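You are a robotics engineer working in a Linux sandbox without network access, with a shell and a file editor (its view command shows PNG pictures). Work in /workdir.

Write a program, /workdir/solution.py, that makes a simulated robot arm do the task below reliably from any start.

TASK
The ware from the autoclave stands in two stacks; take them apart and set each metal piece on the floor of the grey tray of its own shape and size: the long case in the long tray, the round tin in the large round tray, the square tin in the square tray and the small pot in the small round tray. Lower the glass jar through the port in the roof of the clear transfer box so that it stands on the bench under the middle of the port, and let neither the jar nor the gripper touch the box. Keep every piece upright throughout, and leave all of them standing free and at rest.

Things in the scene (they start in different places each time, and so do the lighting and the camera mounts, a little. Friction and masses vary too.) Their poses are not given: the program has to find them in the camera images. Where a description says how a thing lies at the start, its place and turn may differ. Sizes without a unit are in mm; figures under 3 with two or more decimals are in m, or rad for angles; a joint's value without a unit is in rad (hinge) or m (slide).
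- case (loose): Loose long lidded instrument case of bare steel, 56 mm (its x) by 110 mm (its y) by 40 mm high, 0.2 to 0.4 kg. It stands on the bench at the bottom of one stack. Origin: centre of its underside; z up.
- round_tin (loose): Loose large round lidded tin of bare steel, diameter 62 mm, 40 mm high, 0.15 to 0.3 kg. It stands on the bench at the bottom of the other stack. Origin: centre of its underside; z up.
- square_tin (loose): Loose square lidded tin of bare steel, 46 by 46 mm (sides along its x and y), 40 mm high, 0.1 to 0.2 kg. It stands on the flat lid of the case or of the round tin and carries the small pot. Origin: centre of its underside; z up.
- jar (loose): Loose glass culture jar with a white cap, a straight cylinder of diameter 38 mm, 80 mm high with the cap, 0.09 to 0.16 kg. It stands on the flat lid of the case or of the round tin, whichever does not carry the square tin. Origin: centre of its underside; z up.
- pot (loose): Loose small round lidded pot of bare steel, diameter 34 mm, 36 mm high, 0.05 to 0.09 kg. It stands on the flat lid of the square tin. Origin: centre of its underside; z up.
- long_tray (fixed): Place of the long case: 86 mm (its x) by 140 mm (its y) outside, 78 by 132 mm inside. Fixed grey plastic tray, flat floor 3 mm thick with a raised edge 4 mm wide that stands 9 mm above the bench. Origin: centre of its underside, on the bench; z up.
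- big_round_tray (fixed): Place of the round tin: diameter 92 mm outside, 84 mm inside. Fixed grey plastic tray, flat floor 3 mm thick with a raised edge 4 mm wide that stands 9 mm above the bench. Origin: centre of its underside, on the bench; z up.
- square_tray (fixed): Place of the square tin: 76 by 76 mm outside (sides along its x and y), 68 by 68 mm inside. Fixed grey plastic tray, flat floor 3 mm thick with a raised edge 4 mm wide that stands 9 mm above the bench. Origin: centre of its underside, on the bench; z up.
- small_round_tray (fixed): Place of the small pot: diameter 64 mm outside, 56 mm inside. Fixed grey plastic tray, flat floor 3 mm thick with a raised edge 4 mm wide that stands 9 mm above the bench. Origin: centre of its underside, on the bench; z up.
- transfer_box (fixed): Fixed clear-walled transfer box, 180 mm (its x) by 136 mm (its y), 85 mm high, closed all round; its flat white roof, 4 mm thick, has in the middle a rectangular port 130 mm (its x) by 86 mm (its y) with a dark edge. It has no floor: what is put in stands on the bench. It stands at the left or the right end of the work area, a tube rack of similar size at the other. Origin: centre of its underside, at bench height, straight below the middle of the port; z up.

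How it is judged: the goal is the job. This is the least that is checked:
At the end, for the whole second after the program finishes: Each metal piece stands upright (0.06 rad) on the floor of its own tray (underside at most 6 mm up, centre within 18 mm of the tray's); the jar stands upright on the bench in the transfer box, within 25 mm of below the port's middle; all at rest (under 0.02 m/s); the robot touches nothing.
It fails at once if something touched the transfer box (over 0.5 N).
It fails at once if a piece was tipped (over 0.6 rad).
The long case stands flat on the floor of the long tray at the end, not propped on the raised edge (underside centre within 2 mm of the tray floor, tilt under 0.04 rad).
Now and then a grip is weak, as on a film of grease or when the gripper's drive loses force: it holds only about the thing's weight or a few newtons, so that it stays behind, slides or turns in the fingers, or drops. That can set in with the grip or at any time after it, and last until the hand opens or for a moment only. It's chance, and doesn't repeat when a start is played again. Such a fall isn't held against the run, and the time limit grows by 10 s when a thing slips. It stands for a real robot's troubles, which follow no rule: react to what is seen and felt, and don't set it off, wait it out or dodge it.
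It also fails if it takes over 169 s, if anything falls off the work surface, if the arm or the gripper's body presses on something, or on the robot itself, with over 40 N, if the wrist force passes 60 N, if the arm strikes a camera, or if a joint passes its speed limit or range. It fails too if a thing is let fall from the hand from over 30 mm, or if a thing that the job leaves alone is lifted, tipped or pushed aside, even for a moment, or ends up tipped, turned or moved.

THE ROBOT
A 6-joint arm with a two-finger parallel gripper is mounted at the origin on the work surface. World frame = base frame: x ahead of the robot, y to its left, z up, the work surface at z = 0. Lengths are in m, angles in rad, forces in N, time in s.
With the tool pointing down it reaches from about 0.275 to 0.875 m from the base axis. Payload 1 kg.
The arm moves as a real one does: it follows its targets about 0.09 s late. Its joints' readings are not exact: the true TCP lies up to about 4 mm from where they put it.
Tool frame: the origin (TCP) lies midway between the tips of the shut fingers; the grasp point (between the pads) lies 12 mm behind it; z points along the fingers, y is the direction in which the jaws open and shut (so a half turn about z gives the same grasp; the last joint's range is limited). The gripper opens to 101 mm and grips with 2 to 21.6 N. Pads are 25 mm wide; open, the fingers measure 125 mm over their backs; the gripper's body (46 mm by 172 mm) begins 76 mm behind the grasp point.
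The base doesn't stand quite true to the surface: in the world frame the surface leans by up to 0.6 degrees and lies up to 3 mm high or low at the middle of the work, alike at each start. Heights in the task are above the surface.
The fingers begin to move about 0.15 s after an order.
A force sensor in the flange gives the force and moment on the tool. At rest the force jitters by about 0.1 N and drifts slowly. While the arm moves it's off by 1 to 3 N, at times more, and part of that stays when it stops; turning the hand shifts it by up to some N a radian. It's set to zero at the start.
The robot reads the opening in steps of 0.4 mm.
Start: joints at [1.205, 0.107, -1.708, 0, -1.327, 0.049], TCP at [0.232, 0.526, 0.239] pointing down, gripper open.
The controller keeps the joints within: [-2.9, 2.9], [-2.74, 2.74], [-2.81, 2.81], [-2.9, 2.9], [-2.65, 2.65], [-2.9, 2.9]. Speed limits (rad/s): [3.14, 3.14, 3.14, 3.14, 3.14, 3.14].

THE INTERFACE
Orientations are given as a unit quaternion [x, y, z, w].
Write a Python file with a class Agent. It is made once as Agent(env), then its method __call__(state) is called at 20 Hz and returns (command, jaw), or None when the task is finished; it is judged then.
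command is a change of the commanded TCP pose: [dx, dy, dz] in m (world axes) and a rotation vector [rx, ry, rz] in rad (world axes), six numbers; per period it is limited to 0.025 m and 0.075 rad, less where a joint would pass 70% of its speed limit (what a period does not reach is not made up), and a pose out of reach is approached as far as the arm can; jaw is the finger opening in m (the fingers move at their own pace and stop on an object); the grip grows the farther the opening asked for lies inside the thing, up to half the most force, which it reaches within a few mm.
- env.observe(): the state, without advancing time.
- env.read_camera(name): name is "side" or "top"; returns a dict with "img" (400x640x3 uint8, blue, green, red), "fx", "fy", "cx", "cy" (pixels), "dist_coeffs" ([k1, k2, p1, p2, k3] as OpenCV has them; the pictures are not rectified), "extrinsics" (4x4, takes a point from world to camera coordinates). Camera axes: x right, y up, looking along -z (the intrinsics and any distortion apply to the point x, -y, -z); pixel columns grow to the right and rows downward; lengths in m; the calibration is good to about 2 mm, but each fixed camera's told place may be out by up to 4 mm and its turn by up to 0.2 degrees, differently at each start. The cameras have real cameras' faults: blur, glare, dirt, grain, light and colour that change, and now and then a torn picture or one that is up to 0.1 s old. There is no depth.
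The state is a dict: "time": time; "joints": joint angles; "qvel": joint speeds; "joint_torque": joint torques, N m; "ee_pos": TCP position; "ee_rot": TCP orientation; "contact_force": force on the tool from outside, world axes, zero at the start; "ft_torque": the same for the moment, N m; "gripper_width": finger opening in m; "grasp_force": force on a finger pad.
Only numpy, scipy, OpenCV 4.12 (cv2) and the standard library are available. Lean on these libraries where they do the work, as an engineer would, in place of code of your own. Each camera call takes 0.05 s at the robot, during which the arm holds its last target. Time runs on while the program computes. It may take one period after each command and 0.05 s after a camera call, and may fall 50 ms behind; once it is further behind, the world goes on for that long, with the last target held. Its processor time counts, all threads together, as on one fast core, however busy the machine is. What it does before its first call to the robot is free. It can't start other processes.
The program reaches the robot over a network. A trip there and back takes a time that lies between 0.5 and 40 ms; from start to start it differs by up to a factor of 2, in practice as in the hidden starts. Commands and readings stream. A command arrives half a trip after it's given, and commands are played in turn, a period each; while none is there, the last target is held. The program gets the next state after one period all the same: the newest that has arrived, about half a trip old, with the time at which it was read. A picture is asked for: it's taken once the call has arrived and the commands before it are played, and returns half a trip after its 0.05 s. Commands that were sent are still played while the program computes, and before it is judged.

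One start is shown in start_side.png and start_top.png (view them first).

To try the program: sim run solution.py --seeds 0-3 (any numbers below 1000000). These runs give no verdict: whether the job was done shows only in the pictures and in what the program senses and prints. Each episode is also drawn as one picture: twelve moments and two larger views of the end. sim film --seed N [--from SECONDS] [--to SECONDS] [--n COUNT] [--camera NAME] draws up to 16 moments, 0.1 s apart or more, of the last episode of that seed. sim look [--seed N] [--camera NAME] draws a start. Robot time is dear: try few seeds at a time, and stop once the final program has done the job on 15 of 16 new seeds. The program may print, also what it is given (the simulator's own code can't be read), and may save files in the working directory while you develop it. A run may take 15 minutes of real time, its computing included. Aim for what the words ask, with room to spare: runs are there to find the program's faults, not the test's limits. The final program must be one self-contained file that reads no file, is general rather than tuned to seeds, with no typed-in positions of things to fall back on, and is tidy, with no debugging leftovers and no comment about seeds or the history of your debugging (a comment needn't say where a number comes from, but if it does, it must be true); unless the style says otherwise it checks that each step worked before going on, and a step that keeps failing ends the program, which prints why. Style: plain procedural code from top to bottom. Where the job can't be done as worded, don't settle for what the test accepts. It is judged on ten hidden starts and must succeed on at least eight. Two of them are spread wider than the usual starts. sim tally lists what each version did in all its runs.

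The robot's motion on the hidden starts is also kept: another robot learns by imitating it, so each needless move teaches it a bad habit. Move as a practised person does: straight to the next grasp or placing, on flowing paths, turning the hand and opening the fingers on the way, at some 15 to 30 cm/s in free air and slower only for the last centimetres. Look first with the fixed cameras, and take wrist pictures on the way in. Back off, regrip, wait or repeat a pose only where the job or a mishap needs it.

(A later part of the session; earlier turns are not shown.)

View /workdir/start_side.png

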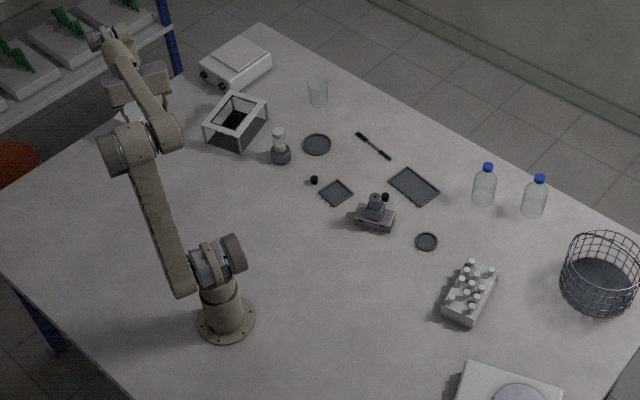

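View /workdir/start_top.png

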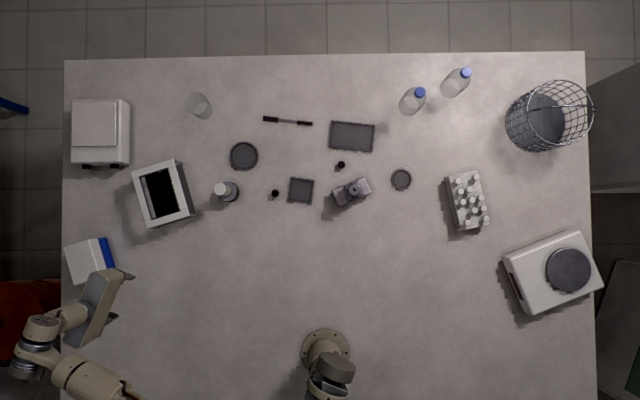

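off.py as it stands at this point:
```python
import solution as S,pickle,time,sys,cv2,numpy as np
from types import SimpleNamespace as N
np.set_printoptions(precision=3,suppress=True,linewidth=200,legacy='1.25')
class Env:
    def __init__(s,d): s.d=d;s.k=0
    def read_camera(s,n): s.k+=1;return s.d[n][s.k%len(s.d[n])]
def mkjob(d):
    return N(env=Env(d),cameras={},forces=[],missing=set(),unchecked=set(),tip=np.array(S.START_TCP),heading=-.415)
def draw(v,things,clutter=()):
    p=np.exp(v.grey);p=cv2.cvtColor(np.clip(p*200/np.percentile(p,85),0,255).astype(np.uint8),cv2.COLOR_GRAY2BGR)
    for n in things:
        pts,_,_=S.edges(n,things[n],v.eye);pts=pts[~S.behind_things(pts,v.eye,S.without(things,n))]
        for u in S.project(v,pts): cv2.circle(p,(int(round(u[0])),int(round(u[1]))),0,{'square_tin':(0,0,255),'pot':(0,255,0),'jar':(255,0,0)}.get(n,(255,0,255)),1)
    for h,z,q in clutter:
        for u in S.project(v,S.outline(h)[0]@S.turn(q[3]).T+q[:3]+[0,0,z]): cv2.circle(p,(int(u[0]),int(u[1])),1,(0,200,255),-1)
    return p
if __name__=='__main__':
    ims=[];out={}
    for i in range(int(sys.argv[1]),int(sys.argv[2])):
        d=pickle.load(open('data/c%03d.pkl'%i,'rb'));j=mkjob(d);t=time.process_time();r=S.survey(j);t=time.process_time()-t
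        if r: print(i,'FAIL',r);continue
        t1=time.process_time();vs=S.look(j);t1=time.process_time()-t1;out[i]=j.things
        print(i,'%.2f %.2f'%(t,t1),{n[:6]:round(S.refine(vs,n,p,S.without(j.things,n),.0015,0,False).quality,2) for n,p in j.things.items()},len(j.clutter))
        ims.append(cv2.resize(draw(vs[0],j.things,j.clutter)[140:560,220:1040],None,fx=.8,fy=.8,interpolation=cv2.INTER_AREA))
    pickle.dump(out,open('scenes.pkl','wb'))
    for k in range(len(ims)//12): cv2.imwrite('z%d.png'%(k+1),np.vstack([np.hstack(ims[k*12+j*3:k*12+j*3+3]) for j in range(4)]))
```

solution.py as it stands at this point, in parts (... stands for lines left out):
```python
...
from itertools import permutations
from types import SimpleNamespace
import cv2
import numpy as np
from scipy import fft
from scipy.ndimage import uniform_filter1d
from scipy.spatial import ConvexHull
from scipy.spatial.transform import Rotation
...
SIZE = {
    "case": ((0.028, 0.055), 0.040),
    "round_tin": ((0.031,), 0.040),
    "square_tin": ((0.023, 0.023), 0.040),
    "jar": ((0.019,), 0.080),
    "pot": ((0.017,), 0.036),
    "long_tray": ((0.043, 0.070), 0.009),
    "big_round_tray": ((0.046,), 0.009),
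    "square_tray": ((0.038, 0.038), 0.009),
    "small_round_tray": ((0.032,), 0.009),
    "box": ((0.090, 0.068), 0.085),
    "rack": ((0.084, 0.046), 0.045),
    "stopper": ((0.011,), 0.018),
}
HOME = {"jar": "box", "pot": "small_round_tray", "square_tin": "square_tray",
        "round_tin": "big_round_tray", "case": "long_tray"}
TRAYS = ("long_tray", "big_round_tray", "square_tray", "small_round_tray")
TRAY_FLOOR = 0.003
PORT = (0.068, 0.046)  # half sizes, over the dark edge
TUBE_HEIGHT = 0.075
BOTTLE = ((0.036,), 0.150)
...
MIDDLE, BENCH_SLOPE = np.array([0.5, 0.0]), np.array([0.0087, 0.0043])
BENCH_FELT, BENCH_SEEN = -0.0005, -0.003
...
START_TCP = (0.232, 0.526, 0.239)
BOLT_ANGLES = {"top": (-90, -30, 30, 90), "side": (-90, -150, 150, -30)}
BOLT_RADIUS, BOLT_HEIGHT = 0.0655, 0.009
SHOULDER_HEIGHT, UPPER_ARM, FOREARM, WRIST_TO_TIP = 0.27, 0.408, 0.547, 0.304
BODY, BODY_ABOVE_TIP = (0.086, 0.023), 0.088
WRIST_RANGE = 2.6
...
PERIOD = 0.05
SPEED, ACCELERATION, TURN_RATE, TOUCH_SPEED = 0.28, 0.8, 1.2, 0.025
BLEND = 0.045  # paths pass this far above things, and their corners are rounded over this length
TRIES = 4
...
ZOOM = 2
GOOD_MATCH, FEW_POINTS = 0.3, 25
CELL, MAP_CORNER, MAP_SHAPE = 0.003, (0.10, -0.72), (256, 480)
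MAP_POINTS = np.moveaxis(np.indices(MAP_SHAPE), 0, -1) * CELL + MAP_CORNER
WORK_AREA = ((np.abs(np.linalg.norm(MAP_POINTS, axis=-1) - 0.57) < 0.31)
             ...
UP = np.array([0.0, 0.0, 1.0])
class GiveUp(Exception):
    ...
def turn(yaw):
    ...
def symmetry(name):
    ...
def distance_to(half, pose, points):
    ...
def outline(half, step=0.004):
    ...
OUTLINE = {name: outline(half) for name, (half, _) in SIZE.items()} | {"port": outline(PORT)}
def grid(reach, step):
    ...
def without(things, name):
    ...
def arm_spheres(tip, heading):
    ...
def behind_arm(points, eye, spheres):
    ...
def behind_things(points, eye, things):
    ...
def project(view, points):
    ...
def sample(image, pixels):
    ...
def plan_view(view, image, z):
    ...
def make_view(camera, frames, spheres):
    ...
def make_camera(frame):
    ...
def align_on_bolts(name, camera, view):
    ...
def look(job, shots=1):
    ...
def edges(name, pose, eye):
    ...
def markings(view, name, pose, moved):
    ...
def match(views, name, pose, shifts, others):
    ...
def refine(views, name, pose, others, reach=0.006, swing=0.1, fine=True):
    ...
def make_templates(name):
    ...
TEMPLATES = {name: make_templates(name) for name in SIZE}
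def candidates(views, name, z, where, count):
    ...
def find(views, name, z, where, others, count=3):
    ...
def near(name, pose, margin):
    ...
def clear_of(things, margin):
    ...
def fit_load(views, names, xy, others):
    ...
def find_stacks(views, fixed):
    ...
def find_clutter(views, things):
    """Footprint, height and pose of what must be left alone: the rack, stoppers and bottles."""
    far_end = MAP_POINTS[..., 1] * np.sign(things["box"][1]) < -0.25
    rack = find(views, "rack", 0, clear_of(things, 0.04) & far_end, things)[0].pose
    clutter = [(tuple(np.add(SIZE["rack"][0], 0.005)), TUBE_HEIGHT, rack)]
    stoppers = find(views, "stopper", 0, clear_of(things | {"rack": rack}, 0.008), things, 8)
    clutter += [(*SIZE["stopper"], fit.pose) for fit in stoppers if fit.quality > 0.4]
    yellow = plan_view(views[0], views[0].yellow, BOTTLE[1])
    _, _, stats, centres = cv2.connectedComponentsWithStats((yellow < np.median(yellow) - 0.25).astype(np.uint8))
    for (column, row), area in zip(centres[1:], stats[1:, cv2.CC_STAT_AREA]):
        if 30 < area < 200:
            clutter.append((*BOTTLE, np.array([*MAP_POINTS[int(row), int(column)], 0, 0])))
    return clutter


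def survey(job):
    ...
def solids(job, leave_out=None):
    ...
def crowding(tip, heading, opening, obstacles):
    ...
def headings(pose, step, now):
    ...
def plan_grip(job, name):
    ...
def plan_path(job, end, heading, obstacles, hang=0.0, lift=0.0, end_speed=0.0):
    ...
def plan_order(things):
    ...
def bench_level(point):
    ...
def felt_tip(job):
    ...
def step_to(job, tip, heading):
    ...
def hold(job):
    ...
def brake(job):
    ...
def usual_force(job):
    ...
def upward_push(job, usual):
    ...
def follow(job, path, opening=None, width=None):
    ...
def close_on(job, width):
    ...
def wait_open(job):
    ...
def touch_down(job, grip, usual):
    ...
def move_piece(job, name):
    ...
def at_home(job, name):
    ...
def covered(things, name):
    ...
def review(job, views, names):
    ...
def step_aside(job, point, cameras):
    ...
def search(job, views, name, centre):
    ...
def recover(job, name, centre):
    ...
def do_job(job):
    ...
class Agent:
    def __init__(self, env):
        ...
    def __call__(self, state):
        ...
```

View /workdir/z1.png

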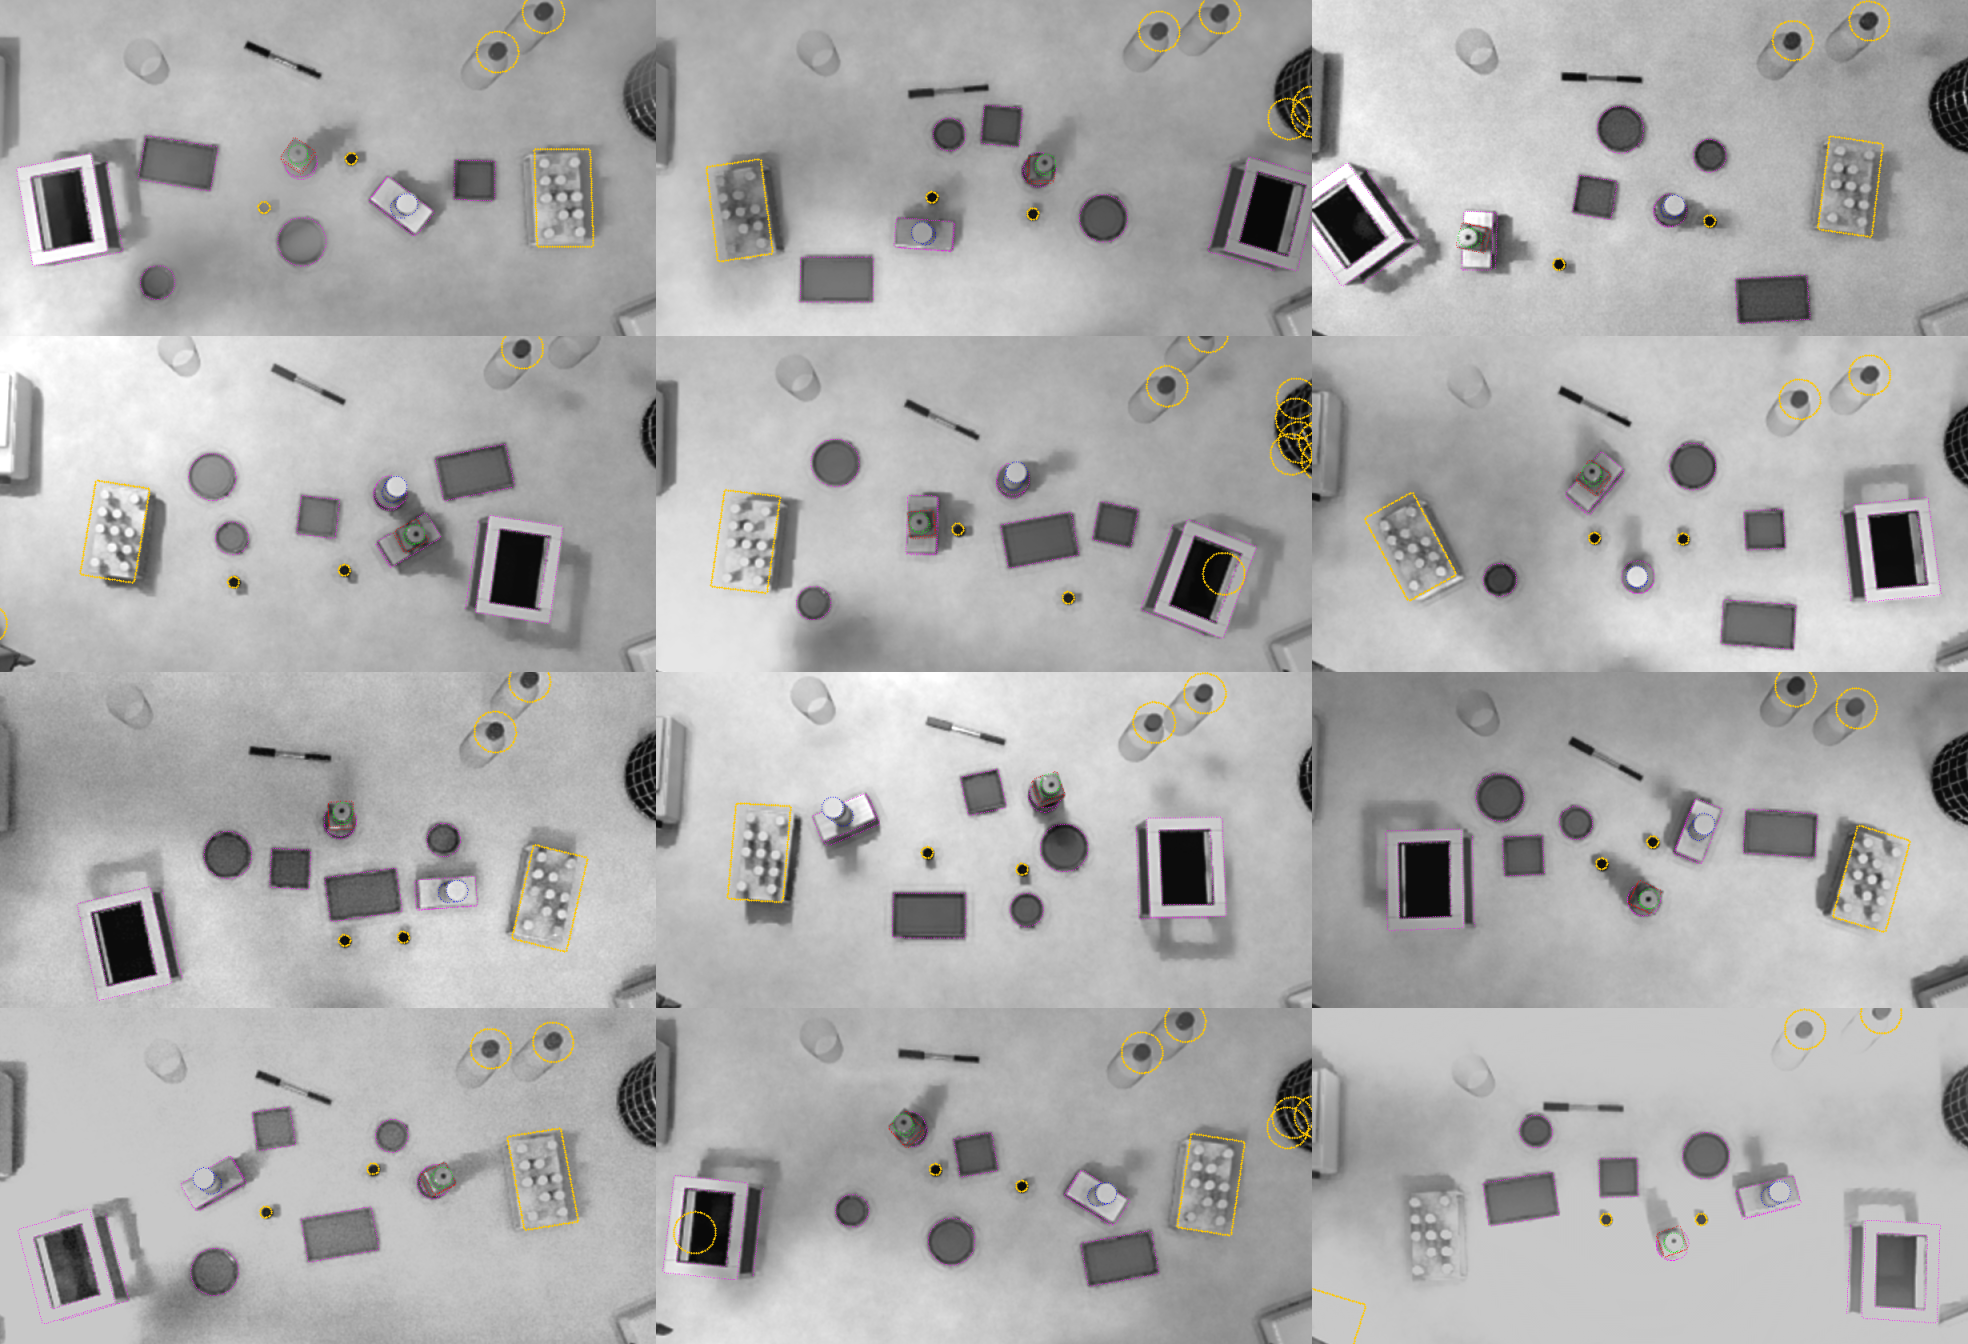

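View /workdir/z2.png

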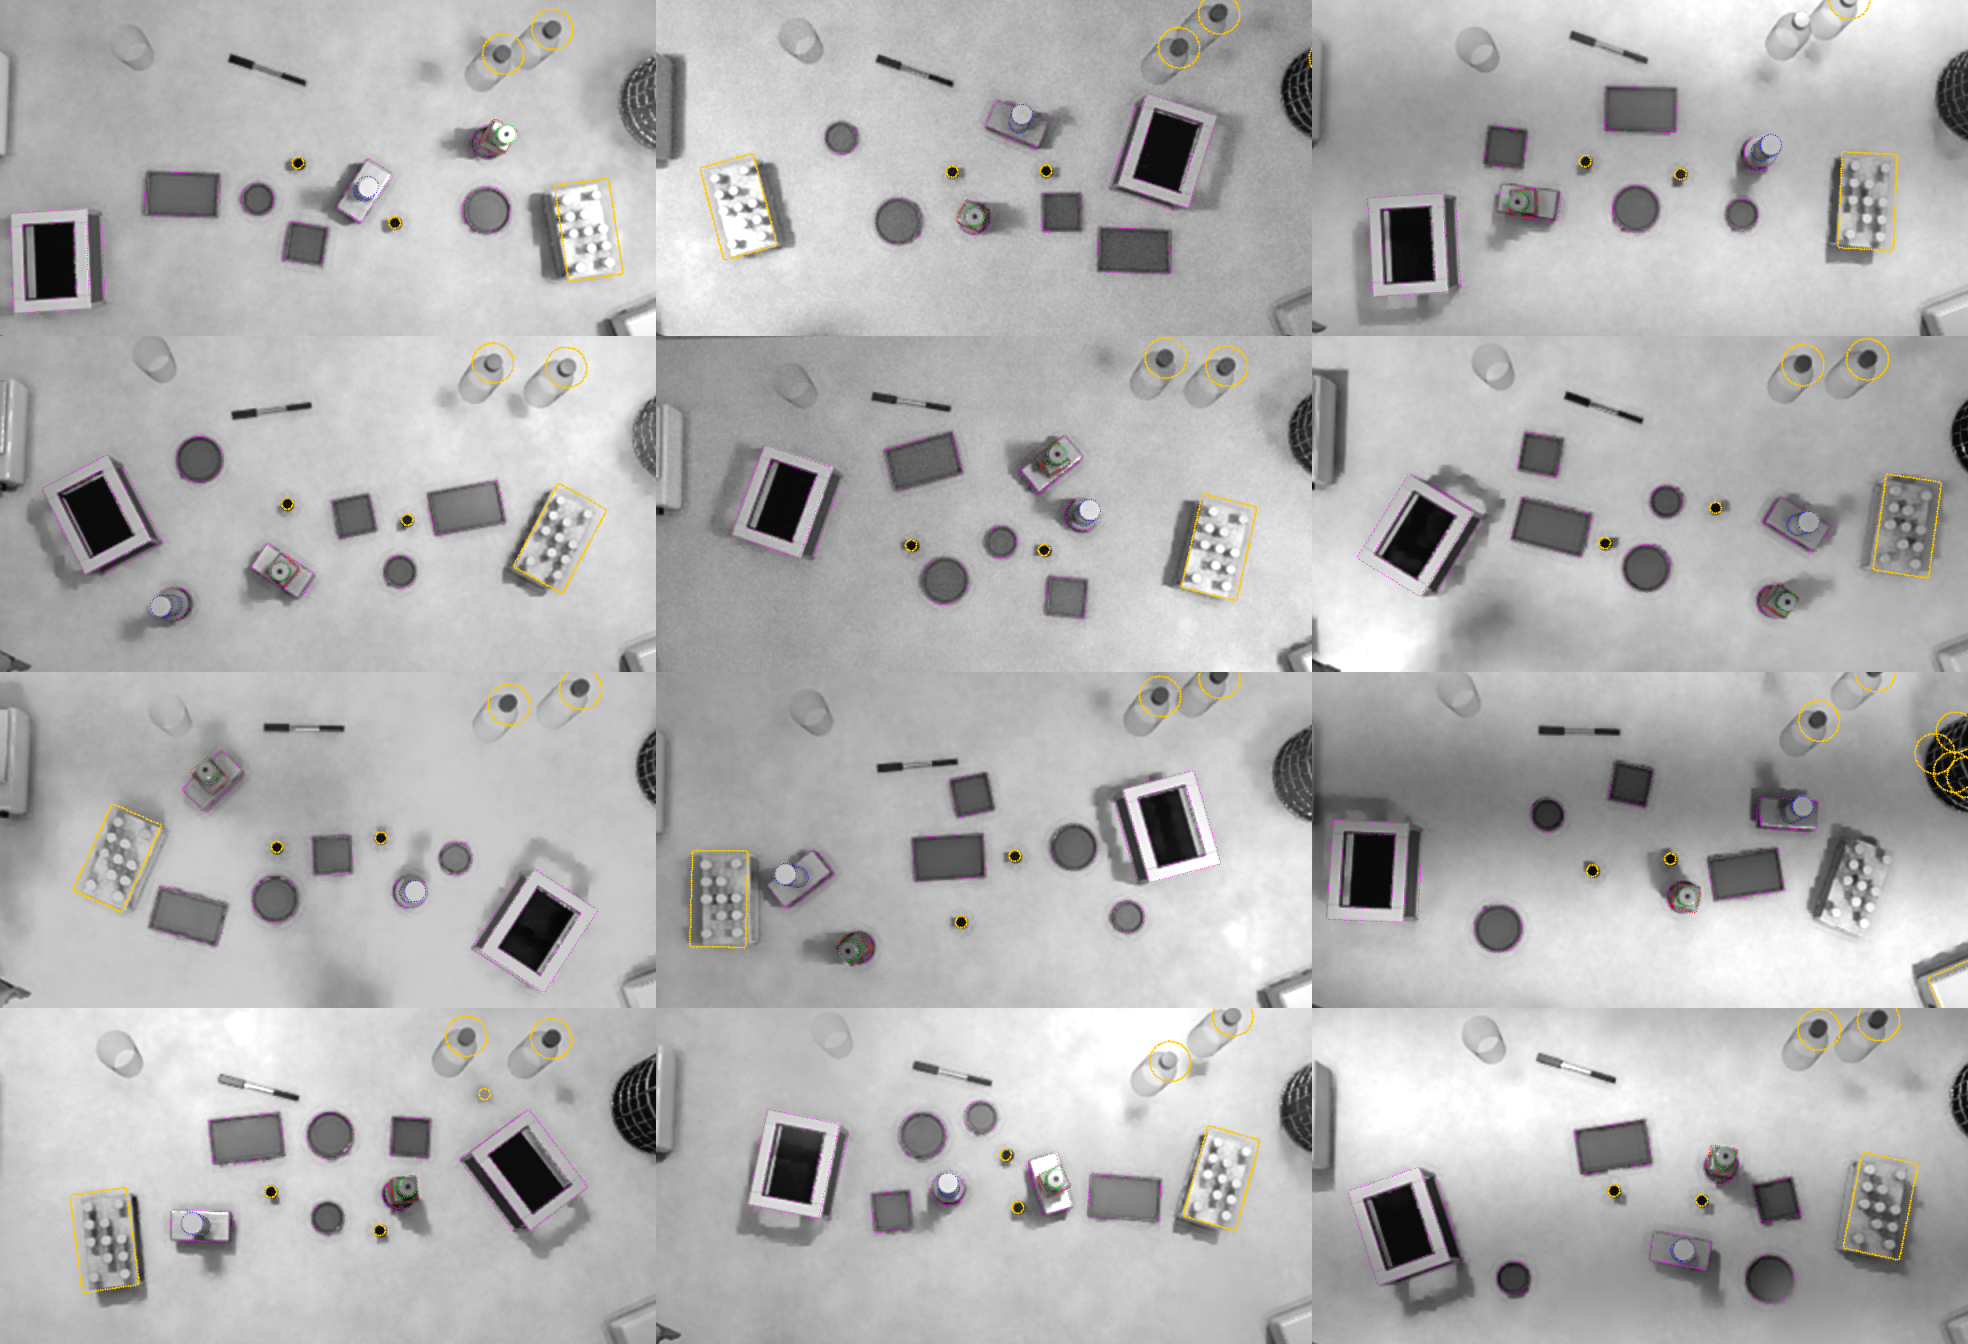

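```bash
cd /workdir; python3 - <<'E'
s=open('solution.py').read()
old=s[s.index('    far_end = MAP'):s.index('    clutter = [(tuple')]
s=s.replace(old,'''    free = clear_of(things, 0.04) & (MAP_POINTS[..., 1] * np.sign(things["box"][1]) < -0.25)
    detail = sum(np.linalg.norm(plan_view(view, view.slope, TUBE_HEIGHT), axis=-1) for view in views)
    detail = cv2.GaussianBlur(detail * clear_of(things, 0.015), (0, 0), 0.03 / CELL) * free
    rack = find(views, "rack", 0, detail > 0.85 * detail.max(), things)[0].pose
''')
old=s[s.index('    _, _, stats, centres'):s.index('    for (column, row)')]
s=s.replace(old,'''    caps = (yellow < np.median(yellow) - 0.25) & ~near("box", things["box"], 0.04)
    _, _, stats, centres = cv2.connectedComponentsWithStats(caps.astype(np.uint8))
''')
open('solution.py','w').write(s)
E
cat > hooks.py <<'E'


# ---- development hooks
import pickle as _pk, os as _os, time as _tm
np.set_printoptions(precision=1, suppress=True, linewidth=200)
_L = dict(ticks=[], frames=[], ev=[])
_J = [None]
def _say(*a):
    print('%.2f' % _J[0].state['time'], *a)
_step = step_to
def step_to(job, tip, heading):
    yield from _step(job, tip, heading)
    _L['ticks'].append((job.tip.copy(), job.heading, job.jaw, job.state))
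_look = look
def look(job, shots=1):
    class E:
        def read_camera(s, n):
            f = env.read_camera(n); fr.setdefault(n, []).append(f); return f
    env, fr = job.env, {}
    job.env = E(); v = _look(job, shots); job.env = env
    _L['frames'].append((job.state['time'], fr, job.tip.copy(), job.heading, dict(getattr(job, 'things', {}))))
    return v
_review = review
def review(job, views, names):
    global refine
    r0 = refine; out = []
    def refine(views, name, pose, *a, **k):
        f = r0(views, name, pose, *a, **k)
        out.append('%s%s q%.2f n%d d%s' % (name, '*' if at_home(job, name) else '', f.quality, f.count, (f.pose - pose)[[0, 1, 3]] * [1e3, 1e3, 57.3])); return f
    _review(job, views, names); refine = r0
    _say('   see', '; '.join(out), job.missing or '')
_search = search
def search(job, views, name, centre):
    f = _search(job, views, name, centre); _say('   search', name, f.pose * 1e3, '%.2f' % f.quality, f.count); return f
_td = touch_down
def touch_down(job, grip, usual):
    z0 = job.tip[2]
    yield from _td(job, grip, usual)
    _say('   down from %.1f at %.1f push %.1f w %.1f gf %.1f place heading %.2f cost %.1f' % (1e3 * (z0 - grip.place[2]), 1e3 * (felt_tip(job)[2] - grip.place[2]), job.forces[-1] - usual, job.state['gripper_width'] * 1e3, job.state['grasp_force'], job.heading, grip.cost))
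_co = close_on
def close_on(job, width):
    r = yield from _co(job, width)
    _say('grip %.0f: w %.1f gf %.1f' % (width * 1e3, job.state['gripper_width'] * 1e3, job.state['grasp_force']), job.tip * 1e3, '%.2f' % job.heading, (felt_tip(job) - job.tip) * 1e3)
    return r
_fo = follow
def follow(job, path, opening=None, width=None):
    n = len(_L['ticks'])
    r = yield from _fo(job, path, opening, width)
    g = [t[3]['grasp_force'] for t in _L['ticks'][n:]]
    if r != 'arrived' or (width and min(g) < 8): _say('   FOLLOW', r, job.tip * 1e3, 'tick', len(g), 'of', len(path), 'min gf %.1f' % min(g))
    return r
_A = Agent
class Agent(_A):
    def __call__(self, state):
        _J[0] = self.job
        r = super().__call__(state)
        if r is None:
            _L['things'] = getattr(self.job, 'things', None); _L['clutter'] = getattr(self.job, 'clutter', None)
            n = 'logs/%d.pkl' % (int(_tm.time() * 1000) % 100000000)
            _pk.dump(_L, open(n, 'wb')); print(n)
        return r
E
mkdir -p logs; cat > dev.sh <<'E'
cat solution.py hooks.py > dev.py; sim run dev.py --seeds $1
E
OMP_NUM_THREADS=1 python3 off.py 0 24 | grep -c FAIL; python3 - <<'E'
import cv2,numpy as np
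cv2.imwrite('z1.png',cv2.resize(np.hstack([cv2.imread('z1.png'),cv2.imread('z2.png')]),None,fx=.5,fy=.5,interpolation=cv2.INTER_AREA))
E
cat > dry.py <<'E'
# dry run of the planner on the captured scenes with an ideal arm
from off import *
from scipy.spatial.transform import Rotation as R
for i in range(24):
    d=pickle.load(open('data/c%03d.pkl'%i,'rb'));j=mkjob(d);S.survey(j);T=0;out=[];tmax=0
    for n in S.plan_order(j.things):
        t=time.process_time();g=S.plan_grip(j,n)
        p=S.plan_path(j,g.pick,g.pick_heading,S.solids(j));tmax=max(tmax,time.process_time()-t);p0=np.r_[j.tip,j.heading];j.tip,j.heading=g.pick,g.pick_heading
        q=S.plan_path(j,g.place,g.place_heading,S.solids(j,n),hang=g.hang,lift=S.SIZE[n][1]-g.hang+.03,end_speed=.025);j.tip,j.heading=g.place,g.place_heading
        j.things[n]=np.r_[g.place[:2],g.place[2]-g.hang,j.heading];a=np.vstack([p0,p[:,:4],q[:,:4]]);v=np.diff(a,axis=0)/.05
        T+=len(a)*.05;out.append('%s c%.1f h%d z%d v%.2f w%.1f a%.1f'%(n[:3],g.cost,g.hang*1e3,q[:,2].max()*1e3,np.linalg.norm(v[:,:3],axis=1).max(),np.abs(v[:,3]).max(),np.linalg.norm(np.diff(v[:,:3],axis=0),axis=1).max()/.05))
    print(i,'%.1f %.3f'%(T,tmax),' | '.join(out))
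E
OMP_NUM_THREADS=1 python3 dry.py
```

View /workdir/z1.png

```text
0
0 23.0 0.054 jar c0.4 h38 z197 v0.28 w0.3 a1.4 | pot c0.0 h13 z142 v0.28 w0.0 a1.4 | squ c1.0 h13 z108 v0.28 w0.8 a1.4 | cas c0.9 h13 z98 v0.28 w1.2 a1.3 | rou c0.0 h13 z76 v0.28 w0.0 a1.4
1 19.9 0.086 jar c0.1 h38 z168 v0.28 w0.1 a1.4 | pot c0.0 h13 z142 v0.28 w0.0 a1.4 | squ c0.3 h13 z105 v0.28 w0.5 a1.4 | rou c0.0 h13 z75 v0.27 w0.0 a1.3 | cas c3.6 h13 z74 v0.28 w0.1 a1.4
2 22.9 0.033 jar c0.7 h38 z198 v0.28 w0.6 a1.4 | pot c0.0 h13 z142 v0.28 w0.0 a1.4 | rou c0.0 h13 z74 v0.28 w0.0 a1.4 | squ c0.6 h13 z105 v0.28 w0.9 a1.4 | cas c2.4 h13 z75 v0.28 w1.2 a1.4
3 20.5 0.072 jar c0.2 h38 z198 v0.28 w0.1 a1.4 | pot c0.0 h13 z142 v0.28 w0.0 a1.4 | squ c1.0 h13 z105 v0.28 w1.1 a1.4 | cas c2.0 h13 z140 v0.28 w1.2 a1.4 | rou c0.0 h13 z101 v0.28 w0.0 a1.3
4 23.0 0.047 jar c0.0 h38 z167 v0.28 w0.0 a1.4 | pot c0.0 h13 z143 v0.28 w0.0 a1.4 | squ c0.6 h13 z107 v0.28 w0.7 a1.4 | rou c0.0 h13 z97 v0.28 w0.0 a1.4 | cas c9.2 h13 z76 v0.23 w1.2 a1.3
5 22.8 0.056 jar c0.3 h38 z167 v0.28 w0.4 a1.4 | pot c0.0 h13 z143 v0.28 w0.0 a1.4 | squ c1.1 h13 z105 v0.28 w1.0 a1.4 | rou c0.0 h13 z76 v0.28 w0.0 a1.4 | cas c1.5 h13 z76 v0.28 w1.2 a1.4
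6 20.4 0.043 jar c0.4 h38 z168 v0.28 w0.3 a1.4 | pot c0.0 h13 z142 v0.27 w0.0 a1.3 | cas c0.2 h13 z74 v0.28 w0.4 a1.4 | squ c0.2 h13 z105 v0.28 w0.2 a1.4 | rou c0.0 h13 z100 v0.28 w0.0 a1.3
7 19.7 0.037 jar c0.4 h38 z167 v0.28 w0.2 a1.4 | pot c0.0 h13 z142 v0.28 w0.0 a1.4 | squ c0.3 h13 z105 v0.27 w0.5 a1.3 | rou c0.0 h13 z68 v0.28 w0.0 a1.4 | cas c0.5 h13 z75 v0.28 w0.6 a1.4
8 22.9 0.049 jar c0.4 h38 z167 v0.28 w0.3 a1.4 | pot c0.0 h13 z142 v0.28 w0.0 a1.4 | cas c2.4 h13 z69 v0.23 w1.2 a1.3 | squ c0.7 h13 z105 v0.28 w0.7 a1.4 | rou c0.0 h13 z100 v0.28 w0.0 a1.4
9 20.9 0.040 jar c0.5 h38 z168 v0.28 w0.4 a1.4 | pot c0.0 h13 z142 v0.28 w0.0 a1.4 | squ c0.4 h13 z106 v0.28 w0.4 a1.3 | cas c0.6 h13 z75 v0.28 w0.7 a1.3 | rou c0.0 h13 z100 v0.28 w0.0 a1.3
10 21.4 0.049 jar c0.2 h38 z167 v0.28 w0.1 a1.4 | pot c0.0 h13 z142 v0.28 w0.0 a1.4 | squ c1.0 h13 z105 v0.28 w1.2 a1.4 | rou c0.0 h13 z76 v0.28 w0.0 a1.4 | cas c1.2 h13 z68 v0.27 w1.2 a1.3
11 21.6 0.043 jar c0.2 h38 z168 v0.28 w0.1 a1.4 | pot c0.0 h13 z142 v0.28 w0.0 a1.3 | squ c0.5 h13 z104 v0.28 w0.6 a1.4 | rou c0.0 h13 z75 v0.28 w0.0 a1.4 | cas c0.2 h13 z100 v0.28 w0.5 a1.3
12 26.6 0.071 jar c0.4 h38 z167 v0.28 w0.3 a1.4 | pot c0.0 h13 z142 v0.28 w0.0 a1.4 | squ c0.7 h13 z108 v0.28 w0.4 a1.4 | rou c0.3 h13 z97 v0.28 w0.5 a1.4 | cas c1.9 h13 z100 v0.28 w1.2 a1.3
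13 20.9 0.049 jar c0.1 h38 z168 v0.28 w0.1 a1.4 | pot c0.0 h13 z142 v0.28 w0.0 a1.4 | squ c0.5 h13 z105 v0.28 w0.8 a1.4 | rou c0.0 h13 z69 v0.27 w0.0 a1.3 | cas c0.6 h13 z142 v0.28 w0.5 a1.3
14 21.2 0.039 jar c0.3 h38 z198 v0.28 w0.3 a1.4 | pot c0.0 h13 z142 v0.28 w0.0 a1.4 | rou c0.0 h13 z75 v0.27 w0.0 a1.3 | squ c0.1 h13 z105 v0.28 w0.2 a1.4 | cas c0.1 h13 z75 v0.28 w0.1 a1.4
15 19.6 0.057 jar c0.6 h38 z167 v0.28 w1.1 a1.4 | pot c0.0 h13 z142 v0.28 w0.0 a1.4 | squ c0.9 h13 z105 v0.28 w1.2 a1.4 | rou c0.0 h13 z143 v0.28 w0.0 a1.4 | cas c1.2 h13 z101 v0.28 w1.0 a1.4
16 22.1 0.053 jar c0.1 h38 z168 v0.28 w0.0 a1.4 | pot c0.0 h13 z142 v0.28 w0.0 a1.4 | squ c1.0 h13 z107 v0.28 w1.2 a1.4 | rou c0.0 h13 z97 v0.28 w0.0 a1.4 | cas c0.9 h13 z69 v0.28 w1.0 a1.4
17 26.9 0.045 jar c0.1 h38 z168 v0.28 w0.1 a1.4 | pot c0.0 h13 z142 v0.28 w0.0 a1.4 | squ c0.5 h13 z108 v0.28 w0.3 a1.4 | rou c0.0 h13 z69 v0.28 w0.0 a1.4 | cas c0.5 h13 z100 v0.28 w0.4 a1.3
18 22.4 0.044 jar c0.1 h38 z168 v0.28 w0.2 a1.4 | pot c0.0 h13 z142 v0.28 w0.0 a1.4 | rou c0.0 h13 z69 v0.28 w0.0 a1.4 | squ c0.8 h13 z105 v0.28 w0.8 a1.4 | cas c1.5 h13 z132 v0.28 w1.2 a1.4
19 25.8 0.045 jar c0.5 h38 z167 v0.28 w0.6 a1.4 | pot c0.0 h13 z145 v0.28 w0.0 a1.4 | squ c0.8 h13 z105 v0.28 w0.5 a1.4 | cas c0.9 h13 z69 v0.28 w0.7 a1.4 | rou c0.0 h13 z100 v0.28 w0.0 a1.4
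20 24.1 0.056 jar c0.3 h38 z168 v0.28 w0.1 a1.4 | pot c0.0 h13 z142 v0.28 w0.0 a1.4 | squ c0.1 h13 z105 v0.28 w0.2 a1.3 | cas c0.3 h13 z69 v0.27 w0.5 a1.3 | rou c0.3 h13 z75 v0.28 w1.2 a1.4
21 19.0 0.053 jar c1.3 h38 z198 v0.28 w1.2 a1.3 | pot c0.0 h13 z142 v0.28 w0.0 a1.4 | squ c0.5 h13 z105 v0.28 w1.1 a1.3 | rou c0.0 h13 z99 v0.28 w0.0 a1.3 | cas c0.2 h13 z69 v0.28 w0.3 a1.4
22 19.7 0.059 jar c0.2 h38 z168 v0.28 w0.2 a1.4 | pot c0.0 h13 z142 v0.28 w0.0 a1.4 | squ c0.7 h13 z108 v0.28 w1.1 a1.4 | rou c0.0 h13 z68 v0.28 w0.0 a1.3 | cas c3.8 h13 z74 v0.27 w1.2 a1.4
23 21.9 0.053 jar c0.5 h38 z167 v0.28 w0.5 a1.4 | pot c0.0 h13 z142 v0.28 w0.0 a1.4 | cas c0.6 h13 z76 v0.28 w0.6 a1.4 | squ c0.5 h13 z105 v0.28 w0.8 a1.4 | rou c0.0 h13 z101 v0.27 w0.0 a1.3
```

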